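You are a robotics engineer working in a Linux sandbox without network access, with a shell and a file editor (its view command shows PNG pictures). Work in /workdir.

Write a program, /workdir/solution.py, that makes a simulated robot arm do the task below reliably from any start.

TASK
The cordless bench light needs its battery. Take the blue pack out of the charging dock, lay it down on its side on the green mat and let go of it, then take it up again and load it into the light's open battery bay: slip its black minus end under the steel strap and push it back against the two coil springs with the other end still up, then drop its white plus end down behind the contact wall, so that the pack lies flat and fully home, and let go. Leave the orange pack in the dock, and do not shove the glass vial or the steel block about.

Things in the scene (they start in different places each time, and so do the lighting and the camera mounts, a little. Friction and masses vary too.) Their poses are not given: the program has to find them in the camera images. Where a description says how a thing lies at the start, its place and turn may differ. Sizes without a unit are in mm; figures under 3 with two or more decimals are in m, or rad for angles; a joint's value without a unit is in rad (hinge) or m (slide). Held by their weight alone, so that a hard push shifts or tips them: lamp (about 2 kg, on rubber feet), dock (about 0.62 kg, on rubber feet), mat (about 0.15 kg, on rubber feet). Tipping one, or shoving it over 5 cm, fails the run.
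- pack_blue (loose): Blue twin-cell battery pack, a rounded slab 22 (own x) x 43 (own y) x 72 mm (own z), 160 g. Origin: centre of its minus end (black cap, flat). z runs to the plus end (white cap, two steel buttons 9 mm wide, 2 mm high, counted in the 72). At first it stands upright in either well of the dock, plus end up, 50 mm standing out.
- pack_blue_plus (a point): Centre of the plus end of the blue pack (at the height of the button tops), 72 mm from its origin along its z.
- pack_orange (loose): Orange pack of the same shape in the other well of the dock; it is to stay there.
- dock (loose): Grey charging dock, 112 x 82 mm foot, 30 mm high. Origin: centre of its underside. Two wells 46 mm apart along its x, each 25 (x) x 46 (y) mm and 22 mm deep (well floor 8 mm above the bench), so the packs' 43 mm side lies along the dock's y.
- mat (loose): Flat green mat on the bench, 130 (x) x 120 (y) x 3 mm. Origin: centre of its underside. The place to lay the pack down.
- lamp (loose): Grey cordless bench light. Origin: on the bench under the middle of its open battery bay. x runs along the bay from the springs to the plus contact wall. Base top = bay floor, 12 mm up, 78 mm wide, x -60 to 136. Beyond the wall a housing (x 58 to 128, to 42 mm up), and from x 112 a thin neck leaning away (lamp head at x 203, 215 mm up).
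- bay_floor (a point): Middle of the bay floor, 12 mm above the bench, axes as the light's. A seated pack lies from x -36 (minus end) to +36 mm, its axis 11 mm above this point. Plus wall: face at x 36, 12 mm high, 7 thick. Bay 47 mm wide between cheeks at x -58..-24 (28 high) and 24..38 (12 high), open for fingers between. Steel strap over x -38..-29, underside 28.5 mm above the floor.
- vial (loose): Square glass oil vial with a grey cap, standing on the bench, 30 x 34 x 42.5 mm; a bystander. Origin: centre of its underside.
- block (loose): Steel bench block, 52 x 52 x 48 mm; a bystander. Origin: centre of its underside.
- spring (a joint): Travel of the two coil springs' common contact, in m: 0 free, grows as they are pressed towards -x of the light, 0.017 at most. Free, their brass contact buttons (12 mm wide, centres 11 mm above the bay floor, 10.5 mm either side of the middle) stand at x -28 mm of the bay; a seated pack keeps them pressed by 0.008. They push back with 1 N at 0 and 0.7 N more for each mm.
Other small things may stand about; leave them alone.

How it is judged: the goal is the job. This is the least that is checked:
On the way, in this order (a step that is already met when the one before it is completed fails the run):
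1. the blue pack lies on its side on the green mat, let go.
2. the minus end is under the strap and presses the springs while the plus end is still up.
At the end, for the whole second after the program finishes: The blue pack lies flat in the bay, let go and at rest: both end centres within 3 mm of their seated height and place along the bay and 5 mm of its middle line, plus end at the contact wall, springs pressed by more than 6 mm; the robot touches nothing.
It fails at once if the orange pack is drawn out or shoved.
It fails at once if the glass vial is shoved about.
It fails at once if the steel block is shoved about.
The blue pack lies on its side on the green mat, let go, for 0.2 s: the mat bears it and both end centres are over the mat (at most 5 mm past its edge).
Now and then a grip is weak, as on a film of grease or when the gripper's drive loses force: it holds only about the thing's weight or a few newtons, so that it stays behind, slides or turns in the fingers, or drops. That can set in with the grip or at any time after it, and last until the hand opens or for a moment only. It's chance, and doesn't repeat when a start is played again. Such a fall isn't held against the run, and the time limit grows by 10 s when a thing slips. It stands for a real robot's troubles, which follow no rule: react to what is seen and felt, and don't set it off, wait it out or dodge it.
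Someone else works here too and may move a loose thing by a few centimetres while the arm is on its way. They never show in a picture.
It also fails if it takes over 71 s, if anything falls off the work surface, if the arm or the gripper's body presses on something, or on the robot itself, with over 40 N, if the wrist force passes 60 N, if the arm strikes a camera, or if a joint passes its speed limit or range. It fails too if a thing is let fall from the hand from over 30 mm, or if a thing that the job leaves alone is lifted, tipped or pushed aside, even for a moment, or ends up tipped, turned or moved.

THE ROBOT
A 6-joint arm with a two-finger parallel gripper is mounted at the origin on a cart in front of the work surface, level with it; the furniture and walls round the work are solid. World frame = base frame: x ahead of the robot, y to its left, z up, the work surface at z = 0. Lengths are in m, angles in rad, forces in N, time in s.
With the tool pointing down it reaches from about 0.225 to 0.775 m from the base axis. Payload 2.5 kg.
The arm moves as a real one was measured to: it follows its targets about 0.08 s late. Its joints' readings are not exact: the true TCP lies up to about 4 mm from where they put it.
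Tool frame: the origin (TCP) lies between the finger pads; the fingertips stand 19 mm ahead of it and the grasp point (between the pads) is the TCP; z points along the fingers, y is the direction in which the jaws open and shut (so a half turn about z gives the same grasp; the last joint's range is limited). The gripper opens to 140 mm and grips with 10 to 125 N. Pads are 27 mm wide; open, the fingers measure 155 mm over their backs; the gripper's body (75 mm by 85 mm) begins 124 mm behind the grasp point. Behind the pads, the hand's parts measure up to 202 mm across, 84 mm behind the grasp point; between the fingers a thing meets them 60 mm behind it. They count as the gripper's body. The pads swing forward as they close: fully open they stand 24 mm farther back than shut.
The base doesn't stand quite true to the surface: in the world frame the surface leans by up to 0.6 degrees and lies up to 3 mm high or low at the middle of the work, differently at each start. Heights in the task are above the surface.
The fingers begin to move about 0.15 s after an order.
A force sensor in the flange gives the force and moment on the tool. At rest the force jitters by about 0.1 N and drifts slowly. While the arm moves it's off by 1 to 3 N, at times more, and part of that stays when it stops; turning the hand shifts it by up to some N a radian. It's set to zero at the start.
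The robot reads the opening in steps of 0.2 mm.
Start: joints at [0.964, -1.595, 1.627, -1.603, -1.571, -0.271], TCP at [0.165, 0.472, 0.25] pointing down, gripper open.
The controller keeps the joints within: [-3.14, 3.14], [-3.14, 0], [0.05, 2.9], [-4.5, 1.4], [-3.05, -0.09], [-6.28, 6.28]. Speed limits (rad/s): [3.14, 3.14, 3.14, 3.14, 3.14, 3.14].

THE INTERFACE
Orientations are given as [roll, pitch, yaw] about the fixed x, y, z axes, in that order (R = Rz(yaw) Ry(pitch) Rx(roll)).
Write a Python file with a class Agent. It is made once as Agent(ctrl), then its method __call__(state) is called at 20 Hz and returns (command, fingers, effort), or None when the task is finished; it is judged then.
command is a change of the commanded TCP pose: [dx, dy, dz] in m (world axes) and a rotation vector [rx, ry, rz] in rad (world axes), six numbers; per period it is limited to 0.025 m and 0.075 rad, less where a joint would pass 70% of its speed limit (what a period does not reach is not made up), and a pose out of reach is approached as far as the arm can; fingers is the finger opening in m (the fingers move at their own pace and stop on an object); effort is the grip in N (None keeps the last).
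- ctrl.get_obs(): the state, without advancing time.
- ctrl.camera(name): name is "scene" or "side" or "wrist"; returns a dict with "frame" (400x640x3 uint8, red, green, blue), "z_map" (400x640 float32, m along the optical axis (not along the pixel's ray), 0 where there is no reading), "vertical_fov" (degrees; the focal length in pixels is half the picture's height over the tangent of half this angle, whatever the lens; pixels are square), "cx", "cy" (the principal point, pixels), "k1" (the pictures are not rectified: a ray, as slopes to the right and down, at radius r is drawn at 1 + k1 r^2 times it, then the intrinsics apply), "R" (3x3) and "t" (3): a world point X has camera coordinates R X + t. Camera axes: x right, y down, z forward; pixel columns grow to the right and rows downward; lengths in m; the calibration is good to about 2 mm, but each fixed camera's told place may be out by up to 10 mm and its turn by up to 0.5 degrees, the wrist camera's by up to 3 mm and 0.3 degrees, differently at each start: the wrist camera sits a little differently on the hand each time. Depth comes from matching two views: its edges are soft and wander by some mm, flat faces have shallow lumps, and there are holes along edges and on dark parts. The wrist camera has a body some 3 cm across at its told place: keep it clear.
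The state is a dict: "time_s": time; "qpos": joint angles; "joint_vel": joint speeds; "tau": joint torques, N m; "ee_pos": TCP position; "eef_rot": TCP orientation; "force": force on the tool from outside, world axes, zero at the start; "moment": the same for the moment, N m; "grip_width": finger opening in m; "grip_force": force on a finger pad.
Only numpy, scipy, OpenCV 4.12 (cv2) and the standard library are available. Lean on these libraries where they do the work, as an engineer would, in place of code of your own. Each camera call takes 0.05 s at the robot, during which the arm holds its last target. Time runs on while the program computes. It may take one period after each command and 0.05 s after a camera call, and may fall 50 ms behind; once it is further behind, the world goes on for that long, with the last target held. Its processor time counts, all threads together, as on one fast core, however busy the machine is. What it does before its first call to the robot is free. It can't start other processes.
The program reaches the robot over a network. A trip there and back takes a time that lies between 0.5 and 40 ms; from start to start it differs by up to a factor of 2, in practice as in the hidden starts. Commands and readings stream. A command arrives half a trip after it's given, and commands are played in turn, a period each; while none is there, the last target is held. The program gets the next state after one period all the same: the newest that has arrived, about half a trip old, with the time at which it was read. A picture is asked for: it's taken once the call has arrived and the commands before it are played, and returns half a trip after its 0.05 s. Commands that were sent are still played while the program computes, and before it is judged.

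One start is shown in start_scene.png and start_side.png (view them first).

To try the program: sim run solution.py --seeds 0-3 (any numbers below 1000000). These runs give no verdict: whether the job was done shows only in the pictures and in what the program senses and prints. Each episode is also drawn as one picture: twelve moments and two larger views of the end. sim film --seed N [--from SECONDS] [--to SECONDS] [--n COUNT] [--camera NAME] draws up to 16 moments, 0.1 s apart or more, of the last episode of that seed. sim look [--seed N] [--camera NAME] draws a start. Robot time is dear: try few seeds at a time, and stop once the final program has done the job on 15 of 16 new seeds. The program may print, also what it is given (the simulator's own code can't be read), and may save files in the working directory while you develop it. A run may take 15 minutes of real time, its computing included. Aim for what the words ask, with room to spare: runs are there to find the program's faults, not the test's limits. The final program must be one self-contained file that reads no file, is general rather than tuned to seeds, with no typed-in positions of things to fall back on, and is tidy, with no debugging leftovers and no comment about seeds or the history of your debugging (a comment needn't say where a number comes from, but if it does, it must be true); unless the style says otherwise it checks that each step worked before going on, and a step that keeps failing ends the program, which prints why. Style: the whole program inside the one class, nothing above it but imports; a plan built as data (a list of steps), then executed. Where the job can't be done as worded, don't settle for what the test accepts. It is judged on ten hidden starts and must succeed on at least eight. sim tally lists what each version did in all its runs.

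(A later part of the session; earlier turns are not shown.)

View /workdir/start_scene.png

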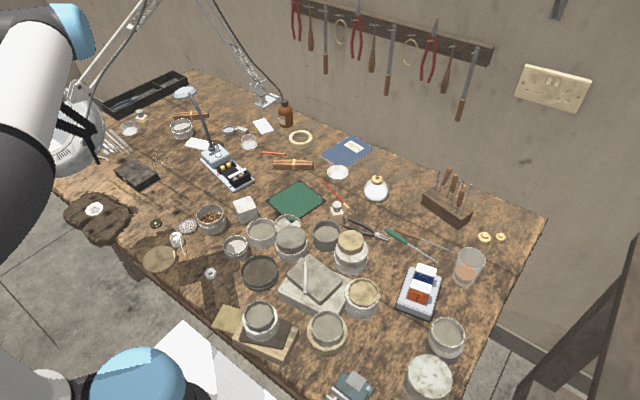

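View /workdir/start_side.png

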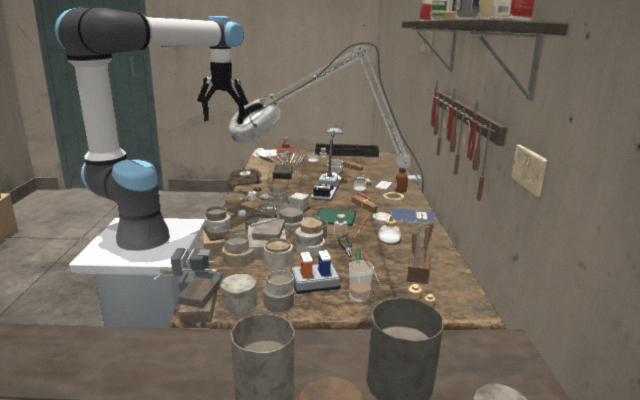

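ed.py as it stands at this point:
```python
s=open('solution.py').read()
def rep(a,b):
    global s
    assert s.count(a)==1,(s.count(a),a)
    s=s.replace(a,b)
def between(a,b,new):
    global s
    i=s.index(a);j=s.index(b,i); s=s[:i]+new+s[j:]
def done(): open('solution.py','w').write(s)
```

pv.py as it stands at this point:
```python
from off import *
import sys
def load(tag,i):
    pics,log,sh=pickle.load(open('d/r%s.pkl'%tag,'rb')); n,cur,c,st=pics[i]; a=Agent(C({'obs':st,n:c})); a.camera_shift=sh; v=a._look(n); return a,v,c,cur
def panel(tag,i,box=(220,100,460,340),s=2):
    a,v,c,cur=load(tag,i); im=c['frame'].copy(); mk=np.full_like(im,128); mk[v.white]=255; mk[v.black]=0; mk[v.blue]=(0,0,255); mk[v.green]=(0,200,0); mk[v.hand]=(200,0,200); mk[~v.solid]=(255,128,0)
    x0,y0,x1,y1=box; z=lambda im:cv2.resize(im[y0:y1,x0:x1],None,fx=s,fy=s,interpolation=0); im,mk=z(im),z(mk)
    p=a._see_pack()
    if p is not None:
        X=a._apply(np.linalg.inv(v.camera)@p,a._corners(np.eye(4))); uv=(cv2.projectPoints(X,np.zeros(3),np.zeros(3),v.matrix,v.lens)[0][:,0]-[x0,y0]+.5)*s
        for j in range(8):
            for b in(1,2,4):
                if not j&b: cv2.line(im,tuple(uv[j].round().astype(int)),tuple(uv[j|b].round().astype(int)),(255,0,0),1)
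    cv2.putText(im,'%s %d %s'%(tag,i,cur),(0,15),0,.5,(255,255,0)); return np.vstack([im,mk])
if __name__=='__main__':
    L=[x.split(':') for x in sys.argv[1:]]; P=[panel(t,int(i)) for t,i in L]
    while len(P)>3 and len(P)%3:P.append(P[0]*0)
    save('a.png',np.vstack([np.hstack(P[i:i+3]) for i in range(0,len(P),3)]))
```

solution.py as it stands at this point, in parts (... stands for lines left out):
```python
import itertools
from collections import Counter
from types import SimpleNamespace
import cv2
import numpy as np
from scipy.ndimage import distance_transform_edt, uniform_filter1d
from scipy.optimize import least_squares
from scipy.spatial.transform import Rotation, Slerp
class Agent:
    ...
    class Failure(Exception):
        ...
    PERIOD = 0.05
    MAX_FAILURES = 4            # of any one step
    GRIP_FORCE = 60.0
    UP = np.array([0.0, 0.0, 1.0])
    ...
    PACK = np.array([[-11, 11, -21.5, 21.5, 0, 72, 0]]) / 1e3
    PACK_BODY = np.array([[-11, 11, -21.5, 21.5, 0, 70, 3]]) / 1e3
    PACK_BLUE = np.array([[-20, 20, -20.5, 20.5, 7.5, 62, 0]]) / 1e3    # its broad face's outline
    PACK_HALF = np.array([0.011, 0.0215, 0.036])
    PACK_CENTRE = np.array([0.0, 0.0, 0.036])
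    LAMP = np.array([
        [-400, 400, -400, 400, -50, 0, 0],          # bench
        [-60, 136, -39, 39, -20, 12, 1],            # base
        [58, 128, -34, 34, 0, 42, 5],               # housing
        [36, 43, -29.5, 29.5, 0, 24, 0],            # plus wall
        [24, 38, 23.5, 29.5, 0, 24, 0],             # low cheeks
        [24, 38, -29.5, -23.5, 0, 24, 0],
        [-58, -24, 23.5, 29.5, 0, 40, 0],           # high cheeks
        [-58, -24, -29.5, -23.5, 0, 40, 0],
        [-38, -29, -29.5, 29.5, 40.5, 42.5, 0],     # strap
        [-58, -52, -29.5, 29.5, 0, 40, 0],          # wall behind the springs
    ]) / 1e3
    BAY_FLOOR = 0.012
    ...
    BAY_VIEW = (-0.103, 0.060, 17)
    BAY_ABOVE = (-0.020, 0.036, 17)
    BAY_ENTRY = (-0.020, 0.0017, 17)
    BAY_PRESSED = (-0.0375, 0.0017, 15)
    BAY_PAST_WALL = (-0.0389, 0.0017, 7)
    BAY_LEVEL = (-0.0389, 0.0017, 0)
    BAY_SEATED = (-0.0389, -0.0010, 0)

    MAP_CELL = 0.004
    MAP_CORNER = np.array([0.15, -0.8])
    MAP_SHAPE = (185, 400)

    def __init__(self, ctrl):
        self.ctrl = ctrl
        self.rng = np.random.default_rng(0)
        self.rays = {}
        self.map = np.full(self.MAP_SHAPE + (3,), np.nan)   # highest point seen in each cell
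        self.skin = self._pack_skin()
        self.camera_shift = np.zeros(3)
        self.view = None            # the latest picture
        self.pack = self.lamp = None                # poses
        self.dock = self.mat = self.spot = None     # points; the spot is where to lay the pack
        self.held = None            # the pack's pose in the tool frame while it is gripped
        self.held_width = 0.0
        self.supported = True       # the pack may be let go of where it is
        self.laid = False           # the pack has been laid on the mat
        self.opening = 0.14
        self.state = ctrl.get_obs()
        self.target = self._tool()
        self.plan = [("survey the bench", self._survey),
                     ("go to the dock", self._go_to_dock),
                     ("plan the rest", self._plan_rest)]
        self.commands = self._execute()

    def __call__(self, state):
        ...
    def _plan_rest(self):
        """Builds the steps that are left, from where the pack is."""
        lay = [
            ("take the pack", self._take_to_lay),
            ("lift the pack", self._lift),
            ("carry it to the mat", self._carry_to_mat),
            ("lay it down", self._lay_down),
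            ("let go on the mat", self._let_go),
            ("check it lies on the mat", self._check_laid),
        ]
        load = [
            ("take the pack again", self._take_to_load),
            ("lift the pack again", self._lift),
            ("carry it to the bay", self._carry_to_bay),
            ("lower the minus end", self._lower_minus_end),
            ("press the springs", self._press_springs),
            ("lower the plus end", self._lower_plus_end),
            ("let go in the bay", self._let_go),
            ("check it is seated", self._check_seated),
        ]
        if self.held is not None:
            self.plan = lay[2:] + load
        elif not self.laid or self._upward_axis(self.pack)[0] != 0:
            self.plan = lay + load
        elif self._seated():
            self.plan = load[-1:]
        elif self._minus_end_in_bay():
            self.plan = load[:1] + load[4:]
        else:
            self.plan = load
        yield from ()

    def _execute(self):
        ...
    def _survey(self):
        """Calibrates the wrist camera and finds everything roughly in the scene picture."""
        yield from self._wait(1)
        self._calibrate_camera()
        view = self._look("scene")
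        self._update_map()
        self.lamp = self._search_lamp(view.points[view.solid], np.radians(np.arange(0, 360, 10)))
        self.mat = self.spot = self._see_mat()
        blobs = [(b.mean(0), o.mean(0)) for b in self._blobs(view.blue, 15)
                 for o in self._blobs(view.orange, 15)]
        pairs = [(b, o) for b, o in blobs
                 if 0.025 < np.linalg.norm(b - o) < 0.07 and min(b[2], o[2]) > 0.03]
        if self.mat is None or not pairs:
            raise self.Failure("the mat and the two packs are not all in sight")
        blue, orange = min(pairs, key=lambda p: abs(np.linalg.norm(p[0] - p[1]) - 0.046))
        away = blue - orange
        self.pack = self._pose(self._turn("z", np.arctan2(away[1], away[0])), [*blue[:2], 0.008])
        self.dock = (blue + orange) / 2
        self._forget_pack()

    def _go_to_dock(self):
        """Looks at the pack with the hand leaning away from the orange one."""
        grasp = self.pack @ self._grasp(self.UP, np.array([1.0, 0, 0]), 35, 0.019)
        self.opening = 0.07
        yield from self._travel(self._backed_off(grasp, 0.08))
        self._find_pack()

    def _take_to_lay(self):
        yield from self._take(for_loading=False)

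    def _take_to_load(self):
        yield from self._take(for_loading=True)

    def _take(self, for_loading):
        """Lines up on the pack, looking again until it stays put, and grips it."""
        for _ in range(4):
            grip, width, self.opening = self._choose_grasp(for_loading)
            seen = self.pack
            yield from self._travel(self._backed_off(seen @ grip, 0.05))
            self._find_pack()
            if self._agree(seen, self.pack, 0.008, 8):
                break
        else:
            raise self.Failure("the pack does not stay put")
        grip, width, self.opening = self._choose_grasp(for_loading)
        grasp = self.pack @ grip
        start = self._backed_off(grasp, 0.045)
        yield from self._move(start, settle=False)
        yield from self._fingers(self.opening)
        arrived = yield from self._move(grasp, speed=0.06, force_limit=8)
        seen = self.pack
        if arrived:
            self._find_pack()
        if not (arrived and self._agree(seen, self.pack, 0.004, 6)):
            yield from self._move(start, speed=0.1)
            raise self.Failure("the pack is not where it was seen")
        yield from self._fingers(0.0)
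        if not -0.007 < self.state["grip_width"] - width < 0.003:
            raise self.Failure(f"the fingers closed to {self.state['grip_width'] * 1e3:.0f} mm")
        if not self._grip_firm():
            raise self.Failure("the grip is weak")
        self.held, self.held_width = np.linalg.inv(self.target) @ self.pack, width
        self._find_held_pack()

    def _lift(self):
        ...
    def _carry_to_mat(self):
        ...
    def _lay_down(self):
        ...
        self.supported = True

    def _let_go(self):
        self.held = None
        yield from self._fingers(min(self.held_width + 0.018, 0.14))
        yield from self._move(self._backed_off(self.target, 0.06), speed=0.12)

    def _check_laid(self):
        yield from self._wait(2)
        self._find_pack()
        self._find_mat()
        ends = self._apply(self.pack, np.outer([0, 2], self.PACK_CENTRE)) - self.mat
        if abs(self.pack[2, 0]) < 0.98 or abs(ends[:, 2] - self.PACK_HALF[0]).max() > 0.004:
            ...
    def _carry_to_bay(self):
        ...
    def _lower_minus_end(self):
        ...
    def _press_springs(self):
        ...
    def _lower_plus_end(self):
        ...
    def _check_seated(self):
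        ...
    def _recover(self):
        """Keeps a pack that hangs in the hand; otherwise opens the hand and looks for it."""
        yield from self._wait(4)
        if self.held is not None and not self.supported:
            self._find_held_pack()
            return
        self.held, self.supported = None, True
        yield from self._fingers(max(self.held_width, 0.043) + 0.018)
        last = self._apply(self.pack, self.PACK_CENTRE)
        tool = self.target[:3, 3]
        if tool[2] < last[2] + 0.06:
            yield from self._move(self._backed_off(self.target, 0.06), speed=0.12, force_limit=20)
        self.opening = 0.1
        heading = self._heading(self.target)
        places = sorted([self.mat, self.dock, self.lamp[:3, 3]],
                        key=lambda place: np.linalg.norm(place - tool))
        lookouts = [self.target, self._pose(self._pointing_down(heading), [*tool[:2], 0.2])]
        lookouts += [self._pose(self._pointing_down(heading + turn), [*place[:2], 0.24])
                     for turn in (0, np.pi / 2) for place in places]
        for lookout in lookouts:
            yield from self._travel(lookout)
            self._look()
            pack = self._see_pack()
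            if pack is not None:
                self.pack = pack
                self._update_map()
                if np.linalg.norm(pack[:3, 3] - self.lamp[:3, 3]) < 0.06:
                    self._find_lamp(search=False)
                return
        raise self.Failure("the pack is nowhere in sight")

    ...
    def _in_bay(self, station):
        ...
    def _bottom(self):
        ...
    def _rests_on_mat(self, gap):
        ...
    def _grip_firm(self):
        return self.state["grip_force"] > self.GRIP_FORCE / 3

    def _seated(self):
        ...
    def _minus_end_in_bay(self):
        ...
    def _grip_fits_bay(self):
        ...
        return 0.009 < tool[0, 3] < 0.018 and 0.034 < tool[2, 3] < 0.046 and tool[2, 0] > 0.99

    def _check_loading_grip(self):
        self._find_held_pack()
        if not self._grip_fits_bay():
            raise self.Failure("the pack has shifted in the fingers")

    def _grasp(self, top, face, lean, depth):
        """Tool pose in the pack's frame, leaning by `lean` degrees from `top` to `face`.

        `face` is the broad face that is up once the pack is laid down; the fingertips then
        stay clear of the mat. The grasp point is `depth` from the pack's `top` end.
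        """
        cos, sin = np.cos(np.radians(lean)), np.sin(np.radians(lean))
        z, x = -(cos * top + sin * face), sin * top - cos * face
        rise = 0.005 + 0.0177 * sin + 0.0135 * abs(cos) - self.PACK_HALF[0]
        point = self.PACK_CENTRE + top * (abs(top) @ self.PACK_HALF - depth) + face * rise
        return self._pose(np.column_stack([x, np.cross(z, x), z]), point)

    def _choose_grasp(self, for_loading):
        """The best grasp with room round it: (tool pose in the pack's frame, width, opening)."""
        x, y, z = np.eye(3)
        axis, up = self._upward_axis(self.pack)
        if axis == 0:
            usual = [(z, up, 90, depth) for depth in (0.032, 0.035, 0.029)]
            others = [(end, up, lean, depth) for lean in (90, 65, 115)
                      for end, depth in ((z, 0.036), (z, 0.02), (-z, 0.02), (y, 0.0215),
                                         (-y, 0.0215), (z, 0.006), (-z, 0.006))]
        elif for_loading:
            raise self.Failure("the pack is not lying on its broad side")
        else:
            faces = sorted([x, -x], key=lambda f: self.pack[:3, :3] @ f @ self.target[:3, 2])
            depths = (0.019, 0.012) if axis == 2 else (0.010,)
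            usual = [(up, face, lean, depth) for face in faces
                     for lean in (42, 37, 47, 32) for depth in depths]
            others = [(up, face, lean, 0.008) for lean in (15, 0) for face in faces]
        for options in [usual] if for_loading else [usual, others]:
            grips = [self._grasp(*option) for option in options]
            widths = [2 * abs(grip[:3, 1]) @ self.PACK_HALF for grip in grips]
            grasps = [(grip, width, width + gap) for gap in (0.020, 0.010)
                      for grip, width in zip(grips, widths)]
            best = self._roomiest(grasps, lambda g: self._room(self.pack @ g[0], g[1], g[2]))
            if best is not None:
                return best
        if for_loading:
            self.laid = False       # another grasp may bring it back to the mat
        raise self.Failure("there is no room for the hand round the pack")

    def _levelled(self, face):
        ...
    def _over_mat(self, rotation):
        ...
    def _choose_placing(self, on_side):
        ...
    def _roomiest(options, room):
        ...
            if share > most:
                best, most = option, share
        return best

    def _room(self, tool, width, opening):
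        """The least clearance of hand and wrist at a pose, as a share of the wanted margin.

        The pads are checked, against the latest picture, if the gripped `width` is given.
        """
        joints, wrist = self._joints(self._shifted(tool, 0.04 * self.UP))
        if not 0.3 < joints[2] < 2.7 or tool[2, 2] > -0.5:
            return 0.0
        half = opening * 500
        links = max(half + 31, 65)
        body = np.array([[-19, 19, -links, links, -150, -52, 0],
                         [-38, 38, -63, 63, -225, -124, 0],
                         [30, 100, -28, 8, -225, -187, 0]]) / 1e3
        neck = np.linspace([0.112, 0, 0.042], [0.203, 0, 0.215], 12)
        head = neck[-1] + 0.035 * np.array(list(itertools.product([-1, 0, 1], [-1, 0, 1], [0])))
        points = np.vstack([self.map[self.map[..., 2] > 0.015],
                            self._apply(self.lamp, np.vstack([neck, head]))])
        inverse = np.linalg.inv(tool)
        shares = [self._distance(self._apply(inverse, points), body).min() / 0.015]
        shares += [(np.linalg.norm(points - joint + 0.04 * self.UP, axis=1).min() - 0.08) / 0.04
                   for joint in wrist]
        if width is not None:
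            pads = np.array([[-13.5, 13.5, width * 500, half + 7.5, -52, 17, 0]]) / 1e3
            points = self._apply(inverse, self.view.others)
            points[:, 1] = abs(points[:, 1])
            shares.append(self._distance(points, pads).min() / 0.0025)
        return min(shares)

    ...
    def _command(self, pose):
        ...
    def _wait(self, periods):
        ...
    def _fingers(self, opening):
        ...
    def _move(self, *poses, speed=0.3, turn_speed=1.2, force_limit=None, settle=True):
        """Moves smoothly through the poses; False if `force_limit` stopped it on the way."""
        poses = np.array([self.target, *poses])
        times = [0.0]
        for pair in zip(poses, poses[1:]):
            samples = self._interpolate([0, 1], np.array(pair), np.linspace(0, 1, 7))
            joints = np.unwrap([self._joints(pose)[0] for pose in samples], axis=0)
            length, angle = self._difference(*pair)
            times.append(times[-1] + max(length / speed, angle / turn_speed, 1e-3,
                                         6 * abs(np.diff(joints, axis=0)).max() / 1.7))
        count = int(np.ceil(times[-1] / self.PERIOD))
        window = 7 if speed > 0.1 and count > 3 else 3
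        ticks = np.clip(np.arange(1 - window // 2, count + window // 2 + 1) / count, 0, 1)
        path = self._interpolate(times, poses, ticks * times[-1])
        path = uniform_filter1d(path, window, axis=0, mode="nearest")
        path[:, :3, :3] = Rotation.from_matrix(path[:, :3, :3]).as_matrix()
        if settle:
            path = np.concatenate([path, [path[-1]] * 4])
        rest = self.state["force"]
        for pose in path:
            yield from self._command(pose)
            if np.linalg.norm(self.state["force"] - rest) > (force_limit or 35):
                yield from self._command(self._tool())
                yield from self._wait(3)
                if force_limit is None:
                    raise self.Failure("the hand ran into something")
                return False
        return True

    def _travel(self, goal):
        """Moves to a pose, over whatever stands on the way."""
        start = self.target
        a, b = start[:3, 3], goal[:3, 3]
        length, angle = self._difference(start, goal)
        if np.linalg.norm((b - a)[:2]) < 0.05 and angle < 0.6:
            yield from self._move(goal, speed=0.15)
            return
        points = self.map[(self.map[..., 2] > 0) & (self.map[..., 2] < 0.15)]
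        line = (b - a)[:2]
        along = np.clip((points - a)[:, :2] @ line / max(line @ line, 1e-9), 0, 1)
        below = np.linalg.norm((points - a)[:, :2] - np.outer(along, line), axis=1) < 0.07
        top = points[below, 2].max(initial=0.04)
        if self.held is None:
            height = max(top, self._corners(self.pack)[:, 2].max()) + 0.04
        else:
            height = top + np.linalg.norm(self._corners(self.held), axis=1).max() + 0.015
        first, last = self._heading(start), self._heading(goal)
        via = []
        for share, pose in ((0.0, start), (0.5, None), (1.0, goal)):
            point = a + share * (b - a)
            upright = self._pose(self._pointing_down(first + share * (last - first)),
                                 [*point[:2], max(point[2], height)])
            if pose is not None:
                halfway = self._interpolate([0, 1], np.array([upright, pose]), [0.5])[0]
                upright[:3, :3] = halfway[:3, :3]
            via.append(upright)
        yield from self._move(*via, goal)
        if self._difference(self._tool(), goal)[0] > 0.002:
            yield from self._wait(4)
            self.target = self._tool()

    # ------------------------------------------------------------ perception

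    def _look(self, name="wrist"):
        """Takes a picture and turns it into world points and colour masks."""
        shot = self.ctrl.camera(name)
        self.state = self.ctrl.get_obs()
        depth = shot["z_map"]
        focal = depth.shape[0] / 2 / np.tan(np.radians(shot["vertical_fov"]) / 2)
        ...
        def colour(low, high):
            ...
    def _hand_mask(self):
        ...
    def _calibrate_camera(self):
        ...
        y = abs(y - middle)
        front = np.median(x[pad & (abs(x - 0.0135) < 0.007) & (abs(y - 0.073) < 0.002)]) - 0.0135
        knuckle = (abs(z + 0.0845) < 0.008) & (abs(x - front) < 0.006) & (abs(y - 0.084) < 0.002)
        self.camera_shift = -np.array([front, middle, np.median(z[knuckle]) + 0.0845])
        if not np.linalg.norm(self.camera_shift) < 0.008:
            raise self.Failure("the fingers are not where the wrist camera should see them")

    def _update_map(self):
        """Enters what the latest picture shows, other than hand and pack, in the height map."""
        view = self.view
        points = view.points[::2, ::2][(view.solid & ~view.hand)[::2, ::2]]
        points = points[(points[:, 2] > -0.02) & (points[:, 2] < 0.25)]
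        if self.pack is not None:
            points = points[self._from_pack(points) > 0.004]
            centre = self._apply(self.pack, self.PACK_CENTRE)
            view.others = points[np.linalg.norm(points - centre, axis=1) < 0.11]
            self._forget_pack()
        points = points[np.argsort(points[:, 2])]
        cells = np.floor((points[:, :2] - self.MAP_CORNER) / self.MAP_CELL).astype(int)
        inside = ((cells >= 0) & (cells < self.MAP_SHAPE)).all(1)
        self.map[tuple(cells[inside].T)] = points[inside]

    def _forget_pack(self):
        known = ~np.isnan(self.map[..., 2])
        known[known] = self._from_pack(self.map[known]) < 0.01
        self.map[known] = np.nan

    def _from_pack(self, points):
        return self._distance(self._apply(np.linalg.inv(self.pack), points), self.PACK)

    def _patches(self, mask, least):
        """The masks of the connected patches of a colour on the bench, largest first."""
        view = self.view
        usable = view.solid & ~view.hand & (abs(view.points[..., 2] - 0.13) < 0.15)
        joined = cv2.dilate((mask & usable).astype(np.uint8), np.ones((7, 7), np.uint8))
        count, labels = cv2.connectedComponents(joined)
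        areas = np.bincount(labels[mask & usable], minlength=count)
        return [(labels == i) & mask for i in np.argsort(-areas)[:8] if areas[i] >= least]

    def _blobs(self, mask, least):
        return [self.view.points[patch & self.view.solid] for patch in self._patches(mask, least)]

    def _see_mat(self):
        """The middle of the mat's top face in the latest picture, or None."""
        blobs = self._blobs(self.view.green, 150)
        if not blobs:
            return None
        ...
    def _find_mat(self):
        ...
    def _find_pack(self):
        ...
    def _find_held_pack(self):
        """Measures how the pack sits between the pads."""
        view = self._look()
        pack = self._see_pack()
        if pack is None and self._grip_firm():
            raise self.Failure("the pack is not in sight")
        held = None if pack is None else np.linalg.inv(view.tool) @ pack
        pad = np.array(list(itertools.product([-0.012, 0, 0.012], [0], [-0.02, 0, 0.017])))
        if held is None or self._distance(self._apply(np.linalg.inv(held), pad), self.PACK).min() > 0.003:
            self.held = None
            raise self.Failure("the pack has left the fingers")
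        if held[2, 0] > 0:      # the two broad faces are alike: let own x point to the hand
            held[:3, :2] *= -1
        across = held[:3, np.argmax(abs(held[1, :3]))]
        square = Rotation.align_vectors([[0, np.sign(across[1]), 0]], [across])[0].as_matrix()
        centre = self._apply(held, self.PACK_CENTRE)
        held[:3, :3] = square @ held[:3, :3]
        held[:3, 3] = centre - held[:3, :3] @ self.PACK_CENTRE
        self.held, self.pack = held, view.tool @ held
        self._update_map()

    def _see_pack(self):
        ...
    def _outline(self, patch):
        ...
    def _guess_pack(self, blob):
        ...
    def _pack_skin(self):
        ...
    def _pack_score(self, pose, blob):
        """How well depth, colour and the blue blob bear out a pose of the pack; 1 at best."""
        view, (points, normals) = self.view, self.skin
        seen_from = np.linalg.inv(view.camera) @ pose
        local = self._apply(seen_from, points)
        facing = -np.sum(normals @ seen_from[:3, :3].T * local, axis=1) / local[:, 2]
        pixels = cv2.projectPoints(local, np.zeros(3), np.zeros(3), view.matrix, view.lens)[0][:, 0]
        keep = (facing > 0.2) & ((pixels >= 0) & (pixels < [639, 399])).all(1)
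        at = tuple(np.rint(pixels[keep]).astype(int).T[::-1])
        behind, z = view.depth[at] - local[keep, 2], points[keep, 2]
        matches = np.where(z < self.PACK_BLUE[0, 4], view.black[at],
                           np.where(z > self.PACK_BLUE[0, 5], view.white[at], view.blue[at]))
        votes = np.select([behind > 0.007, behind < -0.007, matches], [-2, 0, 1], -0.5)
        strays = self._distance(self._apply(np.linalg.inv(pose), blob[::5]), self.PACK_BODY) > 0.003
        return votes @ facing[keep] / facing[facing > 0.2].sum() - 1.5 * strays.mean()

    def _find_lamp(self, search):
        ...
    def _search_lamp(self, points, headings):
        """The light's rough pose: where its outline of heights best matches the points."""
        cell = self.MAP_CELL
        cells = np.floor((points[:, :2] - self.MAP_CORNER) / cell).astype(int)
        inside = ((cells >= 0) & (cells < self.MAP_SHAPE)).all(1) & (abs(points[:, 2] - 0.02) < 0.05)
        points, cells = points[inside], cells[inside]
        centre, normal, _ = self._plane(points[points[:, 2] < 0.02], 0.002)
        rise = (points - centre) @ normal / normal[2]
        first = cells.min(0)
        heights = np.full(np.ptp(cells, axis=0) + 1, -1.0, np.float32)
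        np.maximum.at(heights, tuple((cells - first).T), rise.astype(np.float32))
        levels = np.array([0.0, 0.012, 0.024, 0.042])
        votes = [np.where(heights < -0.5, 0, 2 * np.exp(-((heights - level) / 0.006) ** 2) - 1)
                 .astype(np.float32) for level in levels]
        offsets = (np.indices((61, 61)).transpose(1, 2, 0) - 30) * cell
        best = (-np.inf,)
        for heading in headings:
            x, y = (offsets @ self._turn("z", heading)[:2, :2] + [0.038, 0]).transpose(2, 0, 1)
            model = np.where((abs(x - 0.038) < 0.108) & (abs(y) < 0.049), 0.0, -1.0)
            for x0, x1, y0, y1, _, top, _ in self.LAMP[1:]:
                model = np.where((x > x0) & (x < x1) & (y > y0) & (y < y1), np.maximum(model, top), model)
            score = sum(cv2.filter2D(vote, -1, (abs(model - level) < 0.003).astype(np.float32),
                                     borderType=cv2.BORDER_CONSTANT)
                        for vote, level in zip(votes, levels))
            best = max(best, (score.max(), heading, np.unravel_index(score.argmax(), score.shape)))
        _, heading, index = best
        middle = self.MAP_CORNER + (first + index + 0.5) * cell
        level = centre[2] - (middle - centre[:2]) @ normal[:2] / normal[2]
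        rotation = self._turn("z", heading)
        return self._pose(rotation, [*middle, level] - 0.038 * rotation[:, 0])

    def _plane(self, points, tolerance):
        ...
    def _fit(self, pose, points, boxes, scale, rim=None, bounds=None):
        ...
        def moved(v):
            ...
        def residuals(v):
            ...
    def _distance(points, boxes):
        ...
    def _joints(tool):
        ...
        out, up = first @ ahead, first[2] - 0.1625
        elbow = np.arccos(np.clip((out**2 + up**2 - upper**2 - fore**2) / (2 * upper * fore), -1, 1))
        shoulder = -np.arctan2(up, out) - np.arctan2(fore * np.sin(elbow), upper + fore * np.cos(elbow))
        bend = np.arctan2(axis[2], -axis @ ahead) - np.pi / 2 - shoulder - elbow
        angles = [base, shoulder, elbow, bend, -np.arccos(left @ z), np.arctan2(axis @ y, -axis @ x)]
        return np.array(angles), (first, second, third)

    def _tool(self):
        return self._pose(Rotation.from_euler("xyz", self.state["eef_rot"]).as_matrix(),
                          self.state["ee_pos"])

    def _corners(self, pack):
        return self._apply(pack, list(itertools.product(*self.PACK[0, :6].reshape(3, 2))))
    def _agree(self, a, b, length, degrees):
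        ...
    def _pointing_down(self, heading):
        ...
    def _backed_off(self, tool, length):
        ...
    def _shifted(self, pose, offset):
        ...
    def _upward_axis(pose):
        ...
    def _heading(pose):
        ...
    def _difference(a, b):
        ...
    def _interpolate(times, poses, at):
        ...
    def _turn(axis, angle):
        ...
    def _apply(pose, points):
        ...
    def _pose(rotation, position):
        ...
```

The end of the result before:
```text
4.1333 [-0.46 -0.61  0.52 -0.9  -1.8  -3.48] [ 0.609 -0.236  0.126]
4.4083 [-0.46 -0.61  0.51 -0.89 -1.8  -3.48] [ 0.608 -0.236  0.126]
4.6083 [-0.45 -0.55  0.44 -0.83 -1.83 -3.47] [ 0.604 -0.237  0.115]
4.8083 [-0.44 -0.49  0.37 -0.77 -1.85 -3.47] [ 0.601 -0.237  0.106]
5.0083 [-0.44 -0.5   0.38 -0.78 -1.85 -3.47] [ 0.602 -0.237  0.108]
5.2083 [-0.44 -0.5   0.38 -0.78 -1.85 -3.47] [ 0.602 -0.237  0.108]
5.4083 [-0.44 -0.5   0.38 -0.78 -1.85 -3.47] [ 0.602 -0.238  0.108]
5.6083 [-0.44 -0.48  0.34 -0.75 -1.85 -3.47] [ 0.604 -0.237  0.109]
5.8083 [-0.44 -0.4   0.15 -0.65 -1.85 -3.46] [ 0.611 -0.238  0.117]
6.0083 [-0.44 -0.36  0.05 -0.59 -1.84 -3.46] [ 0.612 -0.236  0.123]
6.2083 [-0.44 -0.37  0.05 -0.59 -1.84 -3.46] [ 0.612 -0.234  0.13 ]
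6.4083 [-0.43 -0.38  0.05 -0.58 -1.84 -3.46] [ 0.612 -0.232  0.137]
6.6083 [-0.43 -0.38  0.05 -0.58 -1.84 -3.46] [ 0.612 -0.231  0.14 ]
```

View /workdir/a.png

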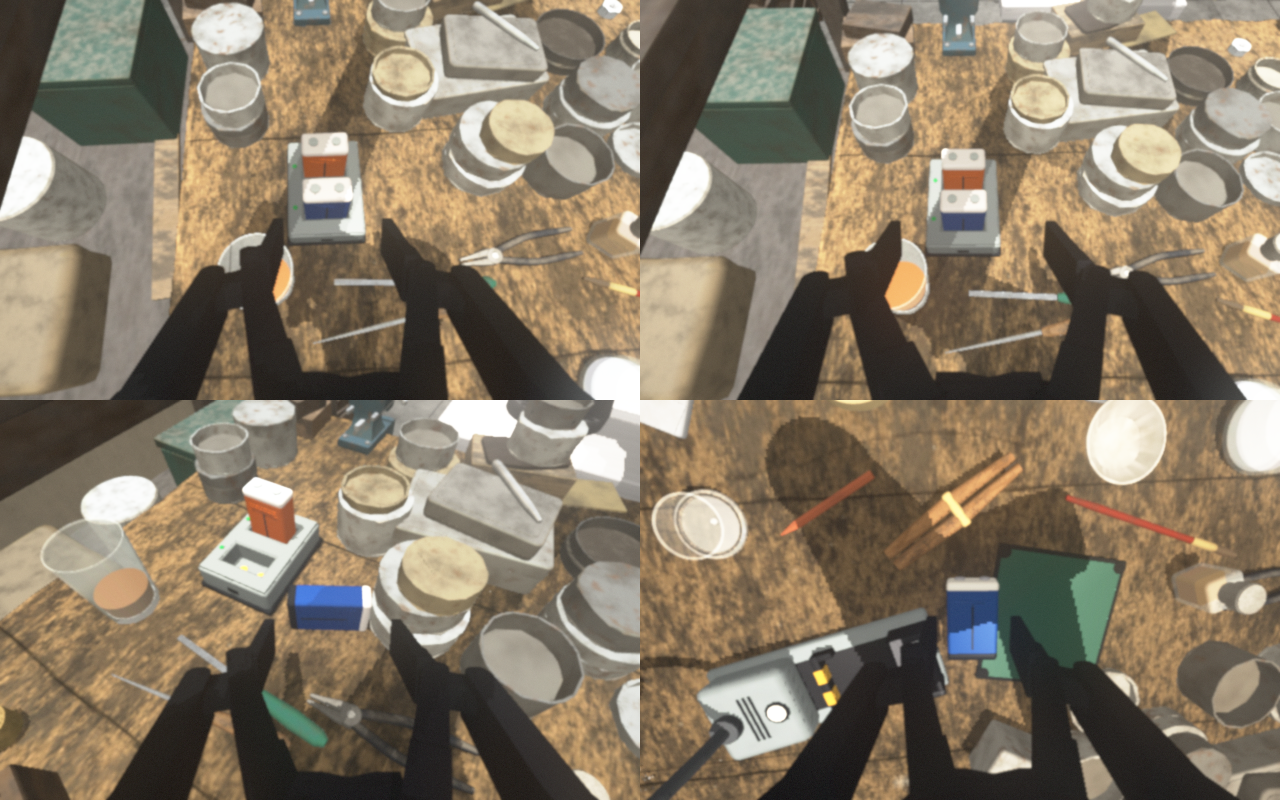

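```bash
cd /workdir; python3 - <<'E'
from ed import *
between("    MAP_CELL = ","\n    def __init__","    MAP_CELL = 0.004\n")
rep("        self.map = np.full(self.MAP_SHAPE + (3,), np.nan)   # highest point seen in each cell\n","        self.map = np.zeros((0, 3))     # what stands on the bench: the top point of each cell\n")
rep("        self._forget_pack()\n\n    def _go_to_dock","        self.map = self.map[self._from_pack(self.map) > 0.015]\n\n    def _go_to_dock")
between("    def _go_to_dock(","    def _take_to_lay(",'''    def _go_to_dock(self):
        """Looks at the pack, and at the side away from the orange one, where the hand will lean."""
        away, along = self.pack[:3, 0], self.pack[:3, 1]
        along = along * np.sign(along @ self.target[:3, 0])
        self.opening = 0.07
        yield from self._travel(self._pose(self._pointing_down(np.arctan2(along[1], along[0])),
                                           self.pack[:3, 3] + 0.1 * (away - along) + 0.15 * self.UP))
        self._find_pack()

''')
rep("yield from self._move(grasp, speed=0.06, force_limit=8)","yield from self._move(grasp, speed=0.035, force_limit=6)")
rep("""        if tool[2] < last[2] + 0.06:
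            yield from self._move(self._backed_off(self.target, 0.06), speed=0.12, force_limit=20)
""","""        retreat = self._backed_off(self.target, 0.06)
        if tool[2] < last[2] + 0.06 and self._reachable(retreat):
            yield from self._move(retreat, speed=0.12, force_limit=20)
""")
rep("self.GRIP_FORCE / 3","0.75 * self.GRIP_FORCE")
rep("        if pack is None and self._grip_firm():","        if pack is None and self.state[\"grip_force\"] > 2:")
between("    def _grasp(","        for options in [usual]",'''    def _grasp(self, end, face, lean, depth):
        """Tool pose in the pack's frame, leaning by `lean` degrees from `end` towards `face`.

        The grasp point is `depth` from that end, and the fingertips stay clear of the
        ground when the pack rests with `face` up.
        """
        cos, sin = np.cos(np.radians(lean)), np.sin(np.radians(lean))
        z, x = -(cos * end + sin * face), sin * end - cos * face
        half = abs(face) @ self.PACK_HALF
        rise = max(0.005 + 0.0177 * sin + 0.0135 * abs(cos) - half, half - 0.012)
        point = self.PACK_CENTRE + end * (abs(end) @ self.PACK_HALF - depth) + face * rise
        return self._pose(np.column_stack([x, np.cross(z, x), z]), point)

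    def _choose_grasp(self, for_loading):
        """The best grasp with room round it: (tool pose in the pack's frame, width, opening).

        A pack that is not flat is gripped at a slant, so that a quarter turn lays it down.
        Failing that, any grasp from above will do to bring it to the mat, where there is room.
        """
        def both_ways(axis):
            return sorted([axis, -axis], key=lambda a: -self.pack[:3, :3] @ a @ self.target[:3, 0])

        x, y, z = np.eye(3)
        axis, up = self._upward_axis(self.pack)
        if axis == 0:
            usual = [(z, up, 90, depth) for depth in (0.032, 0.035, 0.029)]
        elif for_loading:
            raise self.Failure("the pack is not lying on its broad side")
        else:
            usual = [(up, -way, lean, depth) for way in both_ways(x) for lean in (42, 37, 47, 32)
                     for depth in ((0.019, 0.012) if axis == 2 else (0.010,))]
        others = [(end, up, lean, share * abs(end) @ self.PACK_HALF)
                  for share in (1, 0.55, 0.15) for lean in (90, 70, 110)
                  for level in (z, x, y) if level @ up == 0 for end in both_ways(level)]
''')
between("        joints, wrist = self._joints(self._shifted(tool","        half = opening * 500",'''        nearby = (tool, self._shifted(tool, 0.05 * self.UP), self._backed_off(tool, 0.06))
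        if tool[2, 2] > -0.5 or not all(self._reachable(pose, 0.22) for pose in nearby):
            return 0.0
''')
rep("""        points = np.vstack([self.map[self.map[..., 2] > 0.015],
                            self._apply(self.lamp, np.vstack([neck, head]))])
""","""        points = np.vstack([self.map[np.linalg.norm(self.map - tool[:3, 3], axis=1) < 0.5],
                            self._apply(self.lamp, np.vstack([neck, head]))])
""")
rep("""        shares += [(np.linalg.norm(points - joint + 0.04 * self.UP, axis=1).min() - 0.08) / 0.04
                   for joint in wrist]
""","""        shares += [(np.linalg.norm(points - joint, axis=1).min() - 0.08) / 0.04
                   for joint in self._joints(tool)[1]]
""")
between("            pads = np.array([[-13.5","        return min(shares)",'''            pads = np.array([[-13.5, 13.5, width * 500, half + 9, -52, 17, 0]]) / 1e3
            tall = points[points[:, 2] > tool[2, 3]]
            for things, margin in ((self.view.others, 0.0025), (tall, 0.006)):
                local = self._apply(inverse, things)
                local[:, 1] = abs(local[:, 1])
                shares.append(self._distance(local, pads).min(initial=1) / margin)
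''')
rep("The pads are checked, against the latest picture, if the gripped `width` is given.","If the gripped `width` is given the pads are checked too: against all that the latest\n        picture shows, and against the taller things in the map, which the fingers may hide.")
rep("""        poses = np.array([self.target, *poses])
""","""        if not all(self._reachable(pose) for pose in poses):
            raise self.Failure("the place is out of reach")
        poses = np.array([self.target, *poses])
""")
rep("""                return False
        return True
""","""                return False
        if settle and self._difference(self._tool(), self.target)[0] > 0.004:
            yield from self._wait(4)
            self.target = self._tool()
            if self._difference(self.target, poses[-1])[0] > 0.004:
                raise self.Failure("the arm did not get there")
        return True
""")
between("        if self._difference(self._tool(), goal)[0] > 0.002:","\n    # ------------------------------------------------------------ perception","")
rep("        points = self.map[(self.map[..., 2] > 0) & (self.map[..., 2] < 0.15)]","        points = self.map[self.map[:, 2] < 0.15]")
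between("    def _update_map(","    def _from_pack(",'''    def _update_map(self):
        """Drops what the latest picture sees through, and adds what it shows but hand and pack."""
        view = self.view
        nearest = cv2.erode(np.where(view.depth > 0, view.depth, np.inf), np.ones((5, 5), np.uint8))
        seen, at, depth = self._project(self.map)
        gone = np.zeros(len(self.map), bool)
        gone[seen] = np.isfinite(nearest[at]) & (nearest[at] > depth[seen] + 0.005)
        kept = self.map[~gone]
        points = view.points[::2, ::2][(view.solid & ~view.hand)[::2, ::2]]
        if self.pack is not None:
            kept, points = (p[self._from_pack(p) > 0.004] for p in (kept, points))
            centre = self._apply(self.pack, self.PACK_CENTRE)
            view.others = points[np.linalg.norm(points - centre, axis=1) < 0.11]
        points = np.vstack([kept, points[self._in_reach(points) & (points[:, 2] > 0.015)]])
        points = points[np.argsort(-points[:, 2])]
        cells = np.floor(points[:, :2] / self.MAP_CELL) @ [1000, 1]
        self.map = points[np.unique(cells, return_index=True)[1]]

    @staticmethod
    def _in_reach(points):
        """Which points are low over the ground in front of the robot."""
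        x, y, z = np.moveaxis(points, -1, 0)
        return (x > 0.15) & (x < 0.9) & (abs(y) < 0.8) & (z > -0.025) & (z < 0.25)

    def _project(self, points):
        """Which points are in the latest picture, the pixels of those, and the depths of all."""
        view = self.view
        local = self._apply(np.linalg.inv(view.camera), points)
        slopes = local[:, :2] / np.maximum(local[:, 2:], 1e-3)
        spread = np.minimum((slopes**2).sum(1, keepdims=True), 2)
        pixels = np.rint(slopes * (1 + view.lens[0] * spread) * view.matrix[0, 0] + view.matrix[:2, 2])
        seen = ((pixels >= 0) & (pixels < view.depth.shape[::-1])).all(1)
        return seen, tuple(pixels[seen].astype(int).T[::-1]), local[:, 2]

''')
rep("(abs(view.points[..., 2] - 0.13) < 0.15)","self._in_reach(view.points)")
between("        seen_from = np.linalg.inv(view.camera) @ pose","        matches = np.where(",'''        world = self._apply(pose, points)
        seen, at, depth = self._project(world)
        facing = np.sum(normals @ pose[:3, :3].T * (view.camera[:3, 3] - world), axis=1) / depth
        facing[facing < 0.2] = 0
        behind, z = view.depth[at] - depth[seen], points[seen, 2]
''')
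rep("votes @ facing[keep] / facing[facing > 0.2].sum()","votes @ facing[seen] / facing.sum()")
between("        cells = np.floor((points[:, :2] - self.MAP_CORNER) / cell)","        centre, normal, _ = self._plane(",'''        points = points[self._in_reach(points) & (points[:, 2] < 0.07)]
        cells = np.floor(points[:, :2] / cell).astype(int)
''')
rep("self.MAP_CORNER + (first + index + 0.5) * cell","(first + index + 0.5) * cell")
rep("    def _tool(self):",'''    def _reachable(self, tool, spare=0.1):
        """Whether the elbow stays `spare` away from both ends of its travel."""
        return spare < self._joints(tool)[0][2] < 2.92 - spare

    def _tool(self):''')
done()
E
cat > o7.py <<'E'
from pv import *
for tag in sys.argv[1:]:
  pics,log,sh=pickle.load(open('d/r%s.pkl'%tag,'rb')); d={'obs':pics[0][3],'wrist':pics[0][2],'scene':pics[1][2]}; a=Agent(C(d)); list(a._survey())
  for i,(n,cur,c,st) in enumerate(pics):
    if i<2 or c is None: continue
    d['wrist']=c; d['obs']=st; t=time.process_time()
    try: a._find_pack()
    except a.Failure as e: print(i,e); continue
    t1=time.process_time(); a.target=a._tool()
    if cur in('_go_to_dock','_recover','_take_to_lay','_take_to_load','_check_laid') and st['grip_width']>.05:
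        try: g,w,o=a._choose_grasp(False); r=(show(a.pack@g),w,o,round(a._room(a.pack@g,w,o),2))
        except a.Failure as e: r=e
        print(tag,i,cur,len(a.map),r,round(t1-t,2),round(time.process_time()-t1,2))
E
export OMP_NUM_THREADS=1 OPENBLAS_NUM_THREADS=1; python3 o7.py 2219 2216 2220
```

```text
2219 2 _go_to_dock 6734 ((array([ 566. , -236.8,   65.9]), array([-180. ,  -37.4,  179.1])), np.float64(0.043), np.float64(0.063), np.float64(1.13)) 0.07 0.01
2219 3 _recover 7544 ((array([ 566.2, -235.8,   73.5]), array([-178. ,  -37.1,  177.3])), np.float64(0.043), np.float64(0.063), np.float64(1.01)) 0.07 0.01
2219 4 _take_to_lay 7689 ((array([ 565.4, -236.2,   73.1]), array([-179.5,  -32.2,  179. ])), np.float64(0.043), np.float64(0.063), np.float64(1.3)) 0.08 0.02
2219 5 _take_to_lay 7725 ((array([ 565.3, -235. ,   73. ]), array([-179.4,  -31.6,  178.4])), np.float64(0.043), np.float64(0.063), np.float64(1.45)) 0.07 0.02
7 the pack is not in sight
2219 8 _recover 8160 ((array([ 548.1, -214.3,   70.7]), array([-179.9,  -37.7, -173.8])), np.float64(0.043), np.float64(0.063), np.float64(1.0)) 0.07 0.02
2219 9 _take_to_lay 8335 ((array([ 548.9, -214.3,   73.4]), array([-178.7,  -41.7, -176.3])), np.float64(0.043), np.float64(0.063), np.float64(1.03)) 0.08 0.01
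2219 10 _take_to_lay 8364 ((array([ 548.4, -214.2,   73.1]), array([-178.9,  -36.9, -176. ])), np.float64(0.043), np.float64(0.063), np.float64(1.23)) 0.07 0.02
2219 13 _recover 8619 ((array([ 539.9, -122.9,   34.1]), array([-177.3,    0.6,  120.8])), np.float64(0.022), np.float64(0.041999999999999996), np.float64(1.91)) 0.08 0.05
2219 14 _take_to_lay 8751 ((array([ 539.2, -124.3,   35.9]), array([178.9,  -0.5, -60.8])), np.float64(0.022), np.float64(0.041999999999999996), np.float64(1.86)) 0.09 0.06
2219 15 _recover 8982 ((array([ 539.7, -124.6,   35.9]), array([179.1,  -0.6, -60.9])), np.float64(0.022), np.float64(0.041999999999999996), np.float64(1.84)) 0.08 0.05
2219 16 _recover 9030 ((array([ 539.6, -124.8,   36. ]), array([179.3,  -0.8, -61. ])), np.float64(0.022), np.float64(0.041999999999999996), np.float64(1.82)) 0.07 0.05
2216 2 _go_to_dock 6458 ((array([ 481.1, -215.8,   59.2]), array([178.5, -41.9, -17.4])), np.float64(0.043), np.float64(0.063), np.float64(1.68)) 0.04 0.0
2216 3 _take_to_lay 6664 ((array([ 480.7, -217.2,   59.3]), array([-179.8,  -41.9,  -17.6])), np.float64(0.043), np.float64(0.063), np.float64(1.72)) 0.04 0.0
2216 4 _take_to_lay 6757 ((array([ 480.5, -217.3,   59.9]), array([-179.5,  -42. ,  -18.4])), np.float64(0.043), np.float64(0.063), np.float64(1.7)) 0.04 0.0
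2216 8 _recover 8158 ((array([604.1, 273.1,  23.8]), array([173.9,   0.8,  -3.4])), np.float64(0.043), np.float64(0.053), np.float64(0.54)) 0.04 0.01
2216 9 _take_to_lay 8541 ((array([604.9, 272.6,  23.1]), array([174.4,   0.3,  -2.8])), np.float64(0.043), np.float64(0.053), np.float64(0.66)) 0.04 0.01
2216 10 _recover 8794 ((array([605. , 272.1,  23. ]), array([174.6,   0.4,  -2.6])), np.float64(0.043), np.float64(0.053), np.float64(0.75)) 0.04 0.01
2216 11 _take_to_lay 8811 ((array([605. , 272.5,  23. ]), array([174.5,   0.5,  -2.5])), np.float64(0.043), np.float64(0.053), np.float64(0.68)) 0.04 0.01
2216 12 _recover 8851 ((array([605. , 272.4,  22.9]), array([174.6,   0.5,  -3.2])), np.float64(0.043), np.float64(0.053), np.float64(0.53)) 0.04 0.01
2216 13 _take_to_lay 8862 ((array([605. , 272.3,  23.1]), array([174.3,   0.3,  -3.5])), np.float64(0.043), np.float64(0.053), np.float64(0.7)) 0.05 0.01
2216 14 _recover 8891 ((array([604.9, 272. ,  23. ]), array([174.7,   0.4,  -3. ])), np.float64(0.043), np.float64(0.053), np.float64(0.72)) 0.05 0.01
2216 15 _take_to_lay 8897 ((array([605. , 272.5,  23.1]), array([174.3,   0.4,  -2.8])), np.float64(0.043), np.float64(0.053), np.float64(0.71)) 0.04 0.01
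2220 2 _go_to_dock 6602 ((array([ 488.3, -197.2,   57.6]), array([179.3, -41. , -28.1])), np.float64(0.043), np.float64(0.063), np.float64(1.35)) 0.07 0.01
2220 3 _take_to_lay 6770 ((array([ 488.3, -197.2,   57.6]), array([180. , -41.7, -29.1])), np.float64(0.043), np.float64(0.063), np.float64(1.27)) 0.07 0.0
2220 4 _take_to_lay 6832 ((array([ 488.5, -196.8,   58.1]), array([-179.6,  -41.7,  -29.4])), np.float64(0.043), np.float64(0.063), np.float64(1.27)) 0.05 0.0
2220 11 _check_laid 8823 ((array([595.9, 185.4,  29.2]), array([179.4,  -0.2,  69.4])), np.float64(0.043), np.float64(0.063), np.float64(1.6)) 0.04 0.0
2220 12 _take_to_load 9117 ((array([593.6, 184.8,  26.6]), array([-180. ,   -0.2,   68.8])), np.float64(0.043), np.float64(0.063), np.float64(1.51)) 0.05 0.0
2220 13 _take_to_load 9143 ((array([593.5, 185.5,  26.6]), array([179.8,  -0.2,  69.3])), np.float64(0.043), np.float64(0.063), np.float64(1.53)) 0.04 0.0
2220 16 _recover 9240 ((array([593.9, 184.6,  26.5]), array([179.7,  -0.2,  68.6])), np.float64(0.043), np.float64(0.063), np.float64(1.24)) 0.04 0.0
2220 17 _take_to_load 9247 ((array([594. , 184.7,  26.5]), array([179.8,  -0.1,  68.8])), np.float64(0.043), np.float64(0.063), np.float64(1.44)) 0.04 0.0
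2220 18 _take_to_load 9250 ((array([593.9, 185.3,  26.5]), array([179.8,  -0.1,  68.8])), np.float64(0.043), np.float64(0.063), np.float64(1.51)) 0.05 0.01
2220 25 _recover 9789 ((array([565.9, 380.6,  44.5]), array([179.6, -13.1,  85.5])), np.float64(0.043), np.float64(0.063), np.float64(1.08)) 0.05 0.0
2220 26 _take_to_load 9836 ((array([565.7, 380.7,  44.7]), array([179.8, -13. ,  84.9])), np.float64(0.043), np.float64(0.063), np.float64(1.13)) 0.05 0.0
2220 27 _take_to_load 9847 ((array([565.6, 378.3,  44.2]), array([179.6, -13.2,  85.1])), np.float64(0.043), np.float64(0.063), np.float64(0.97)) 0.05 0.01
```

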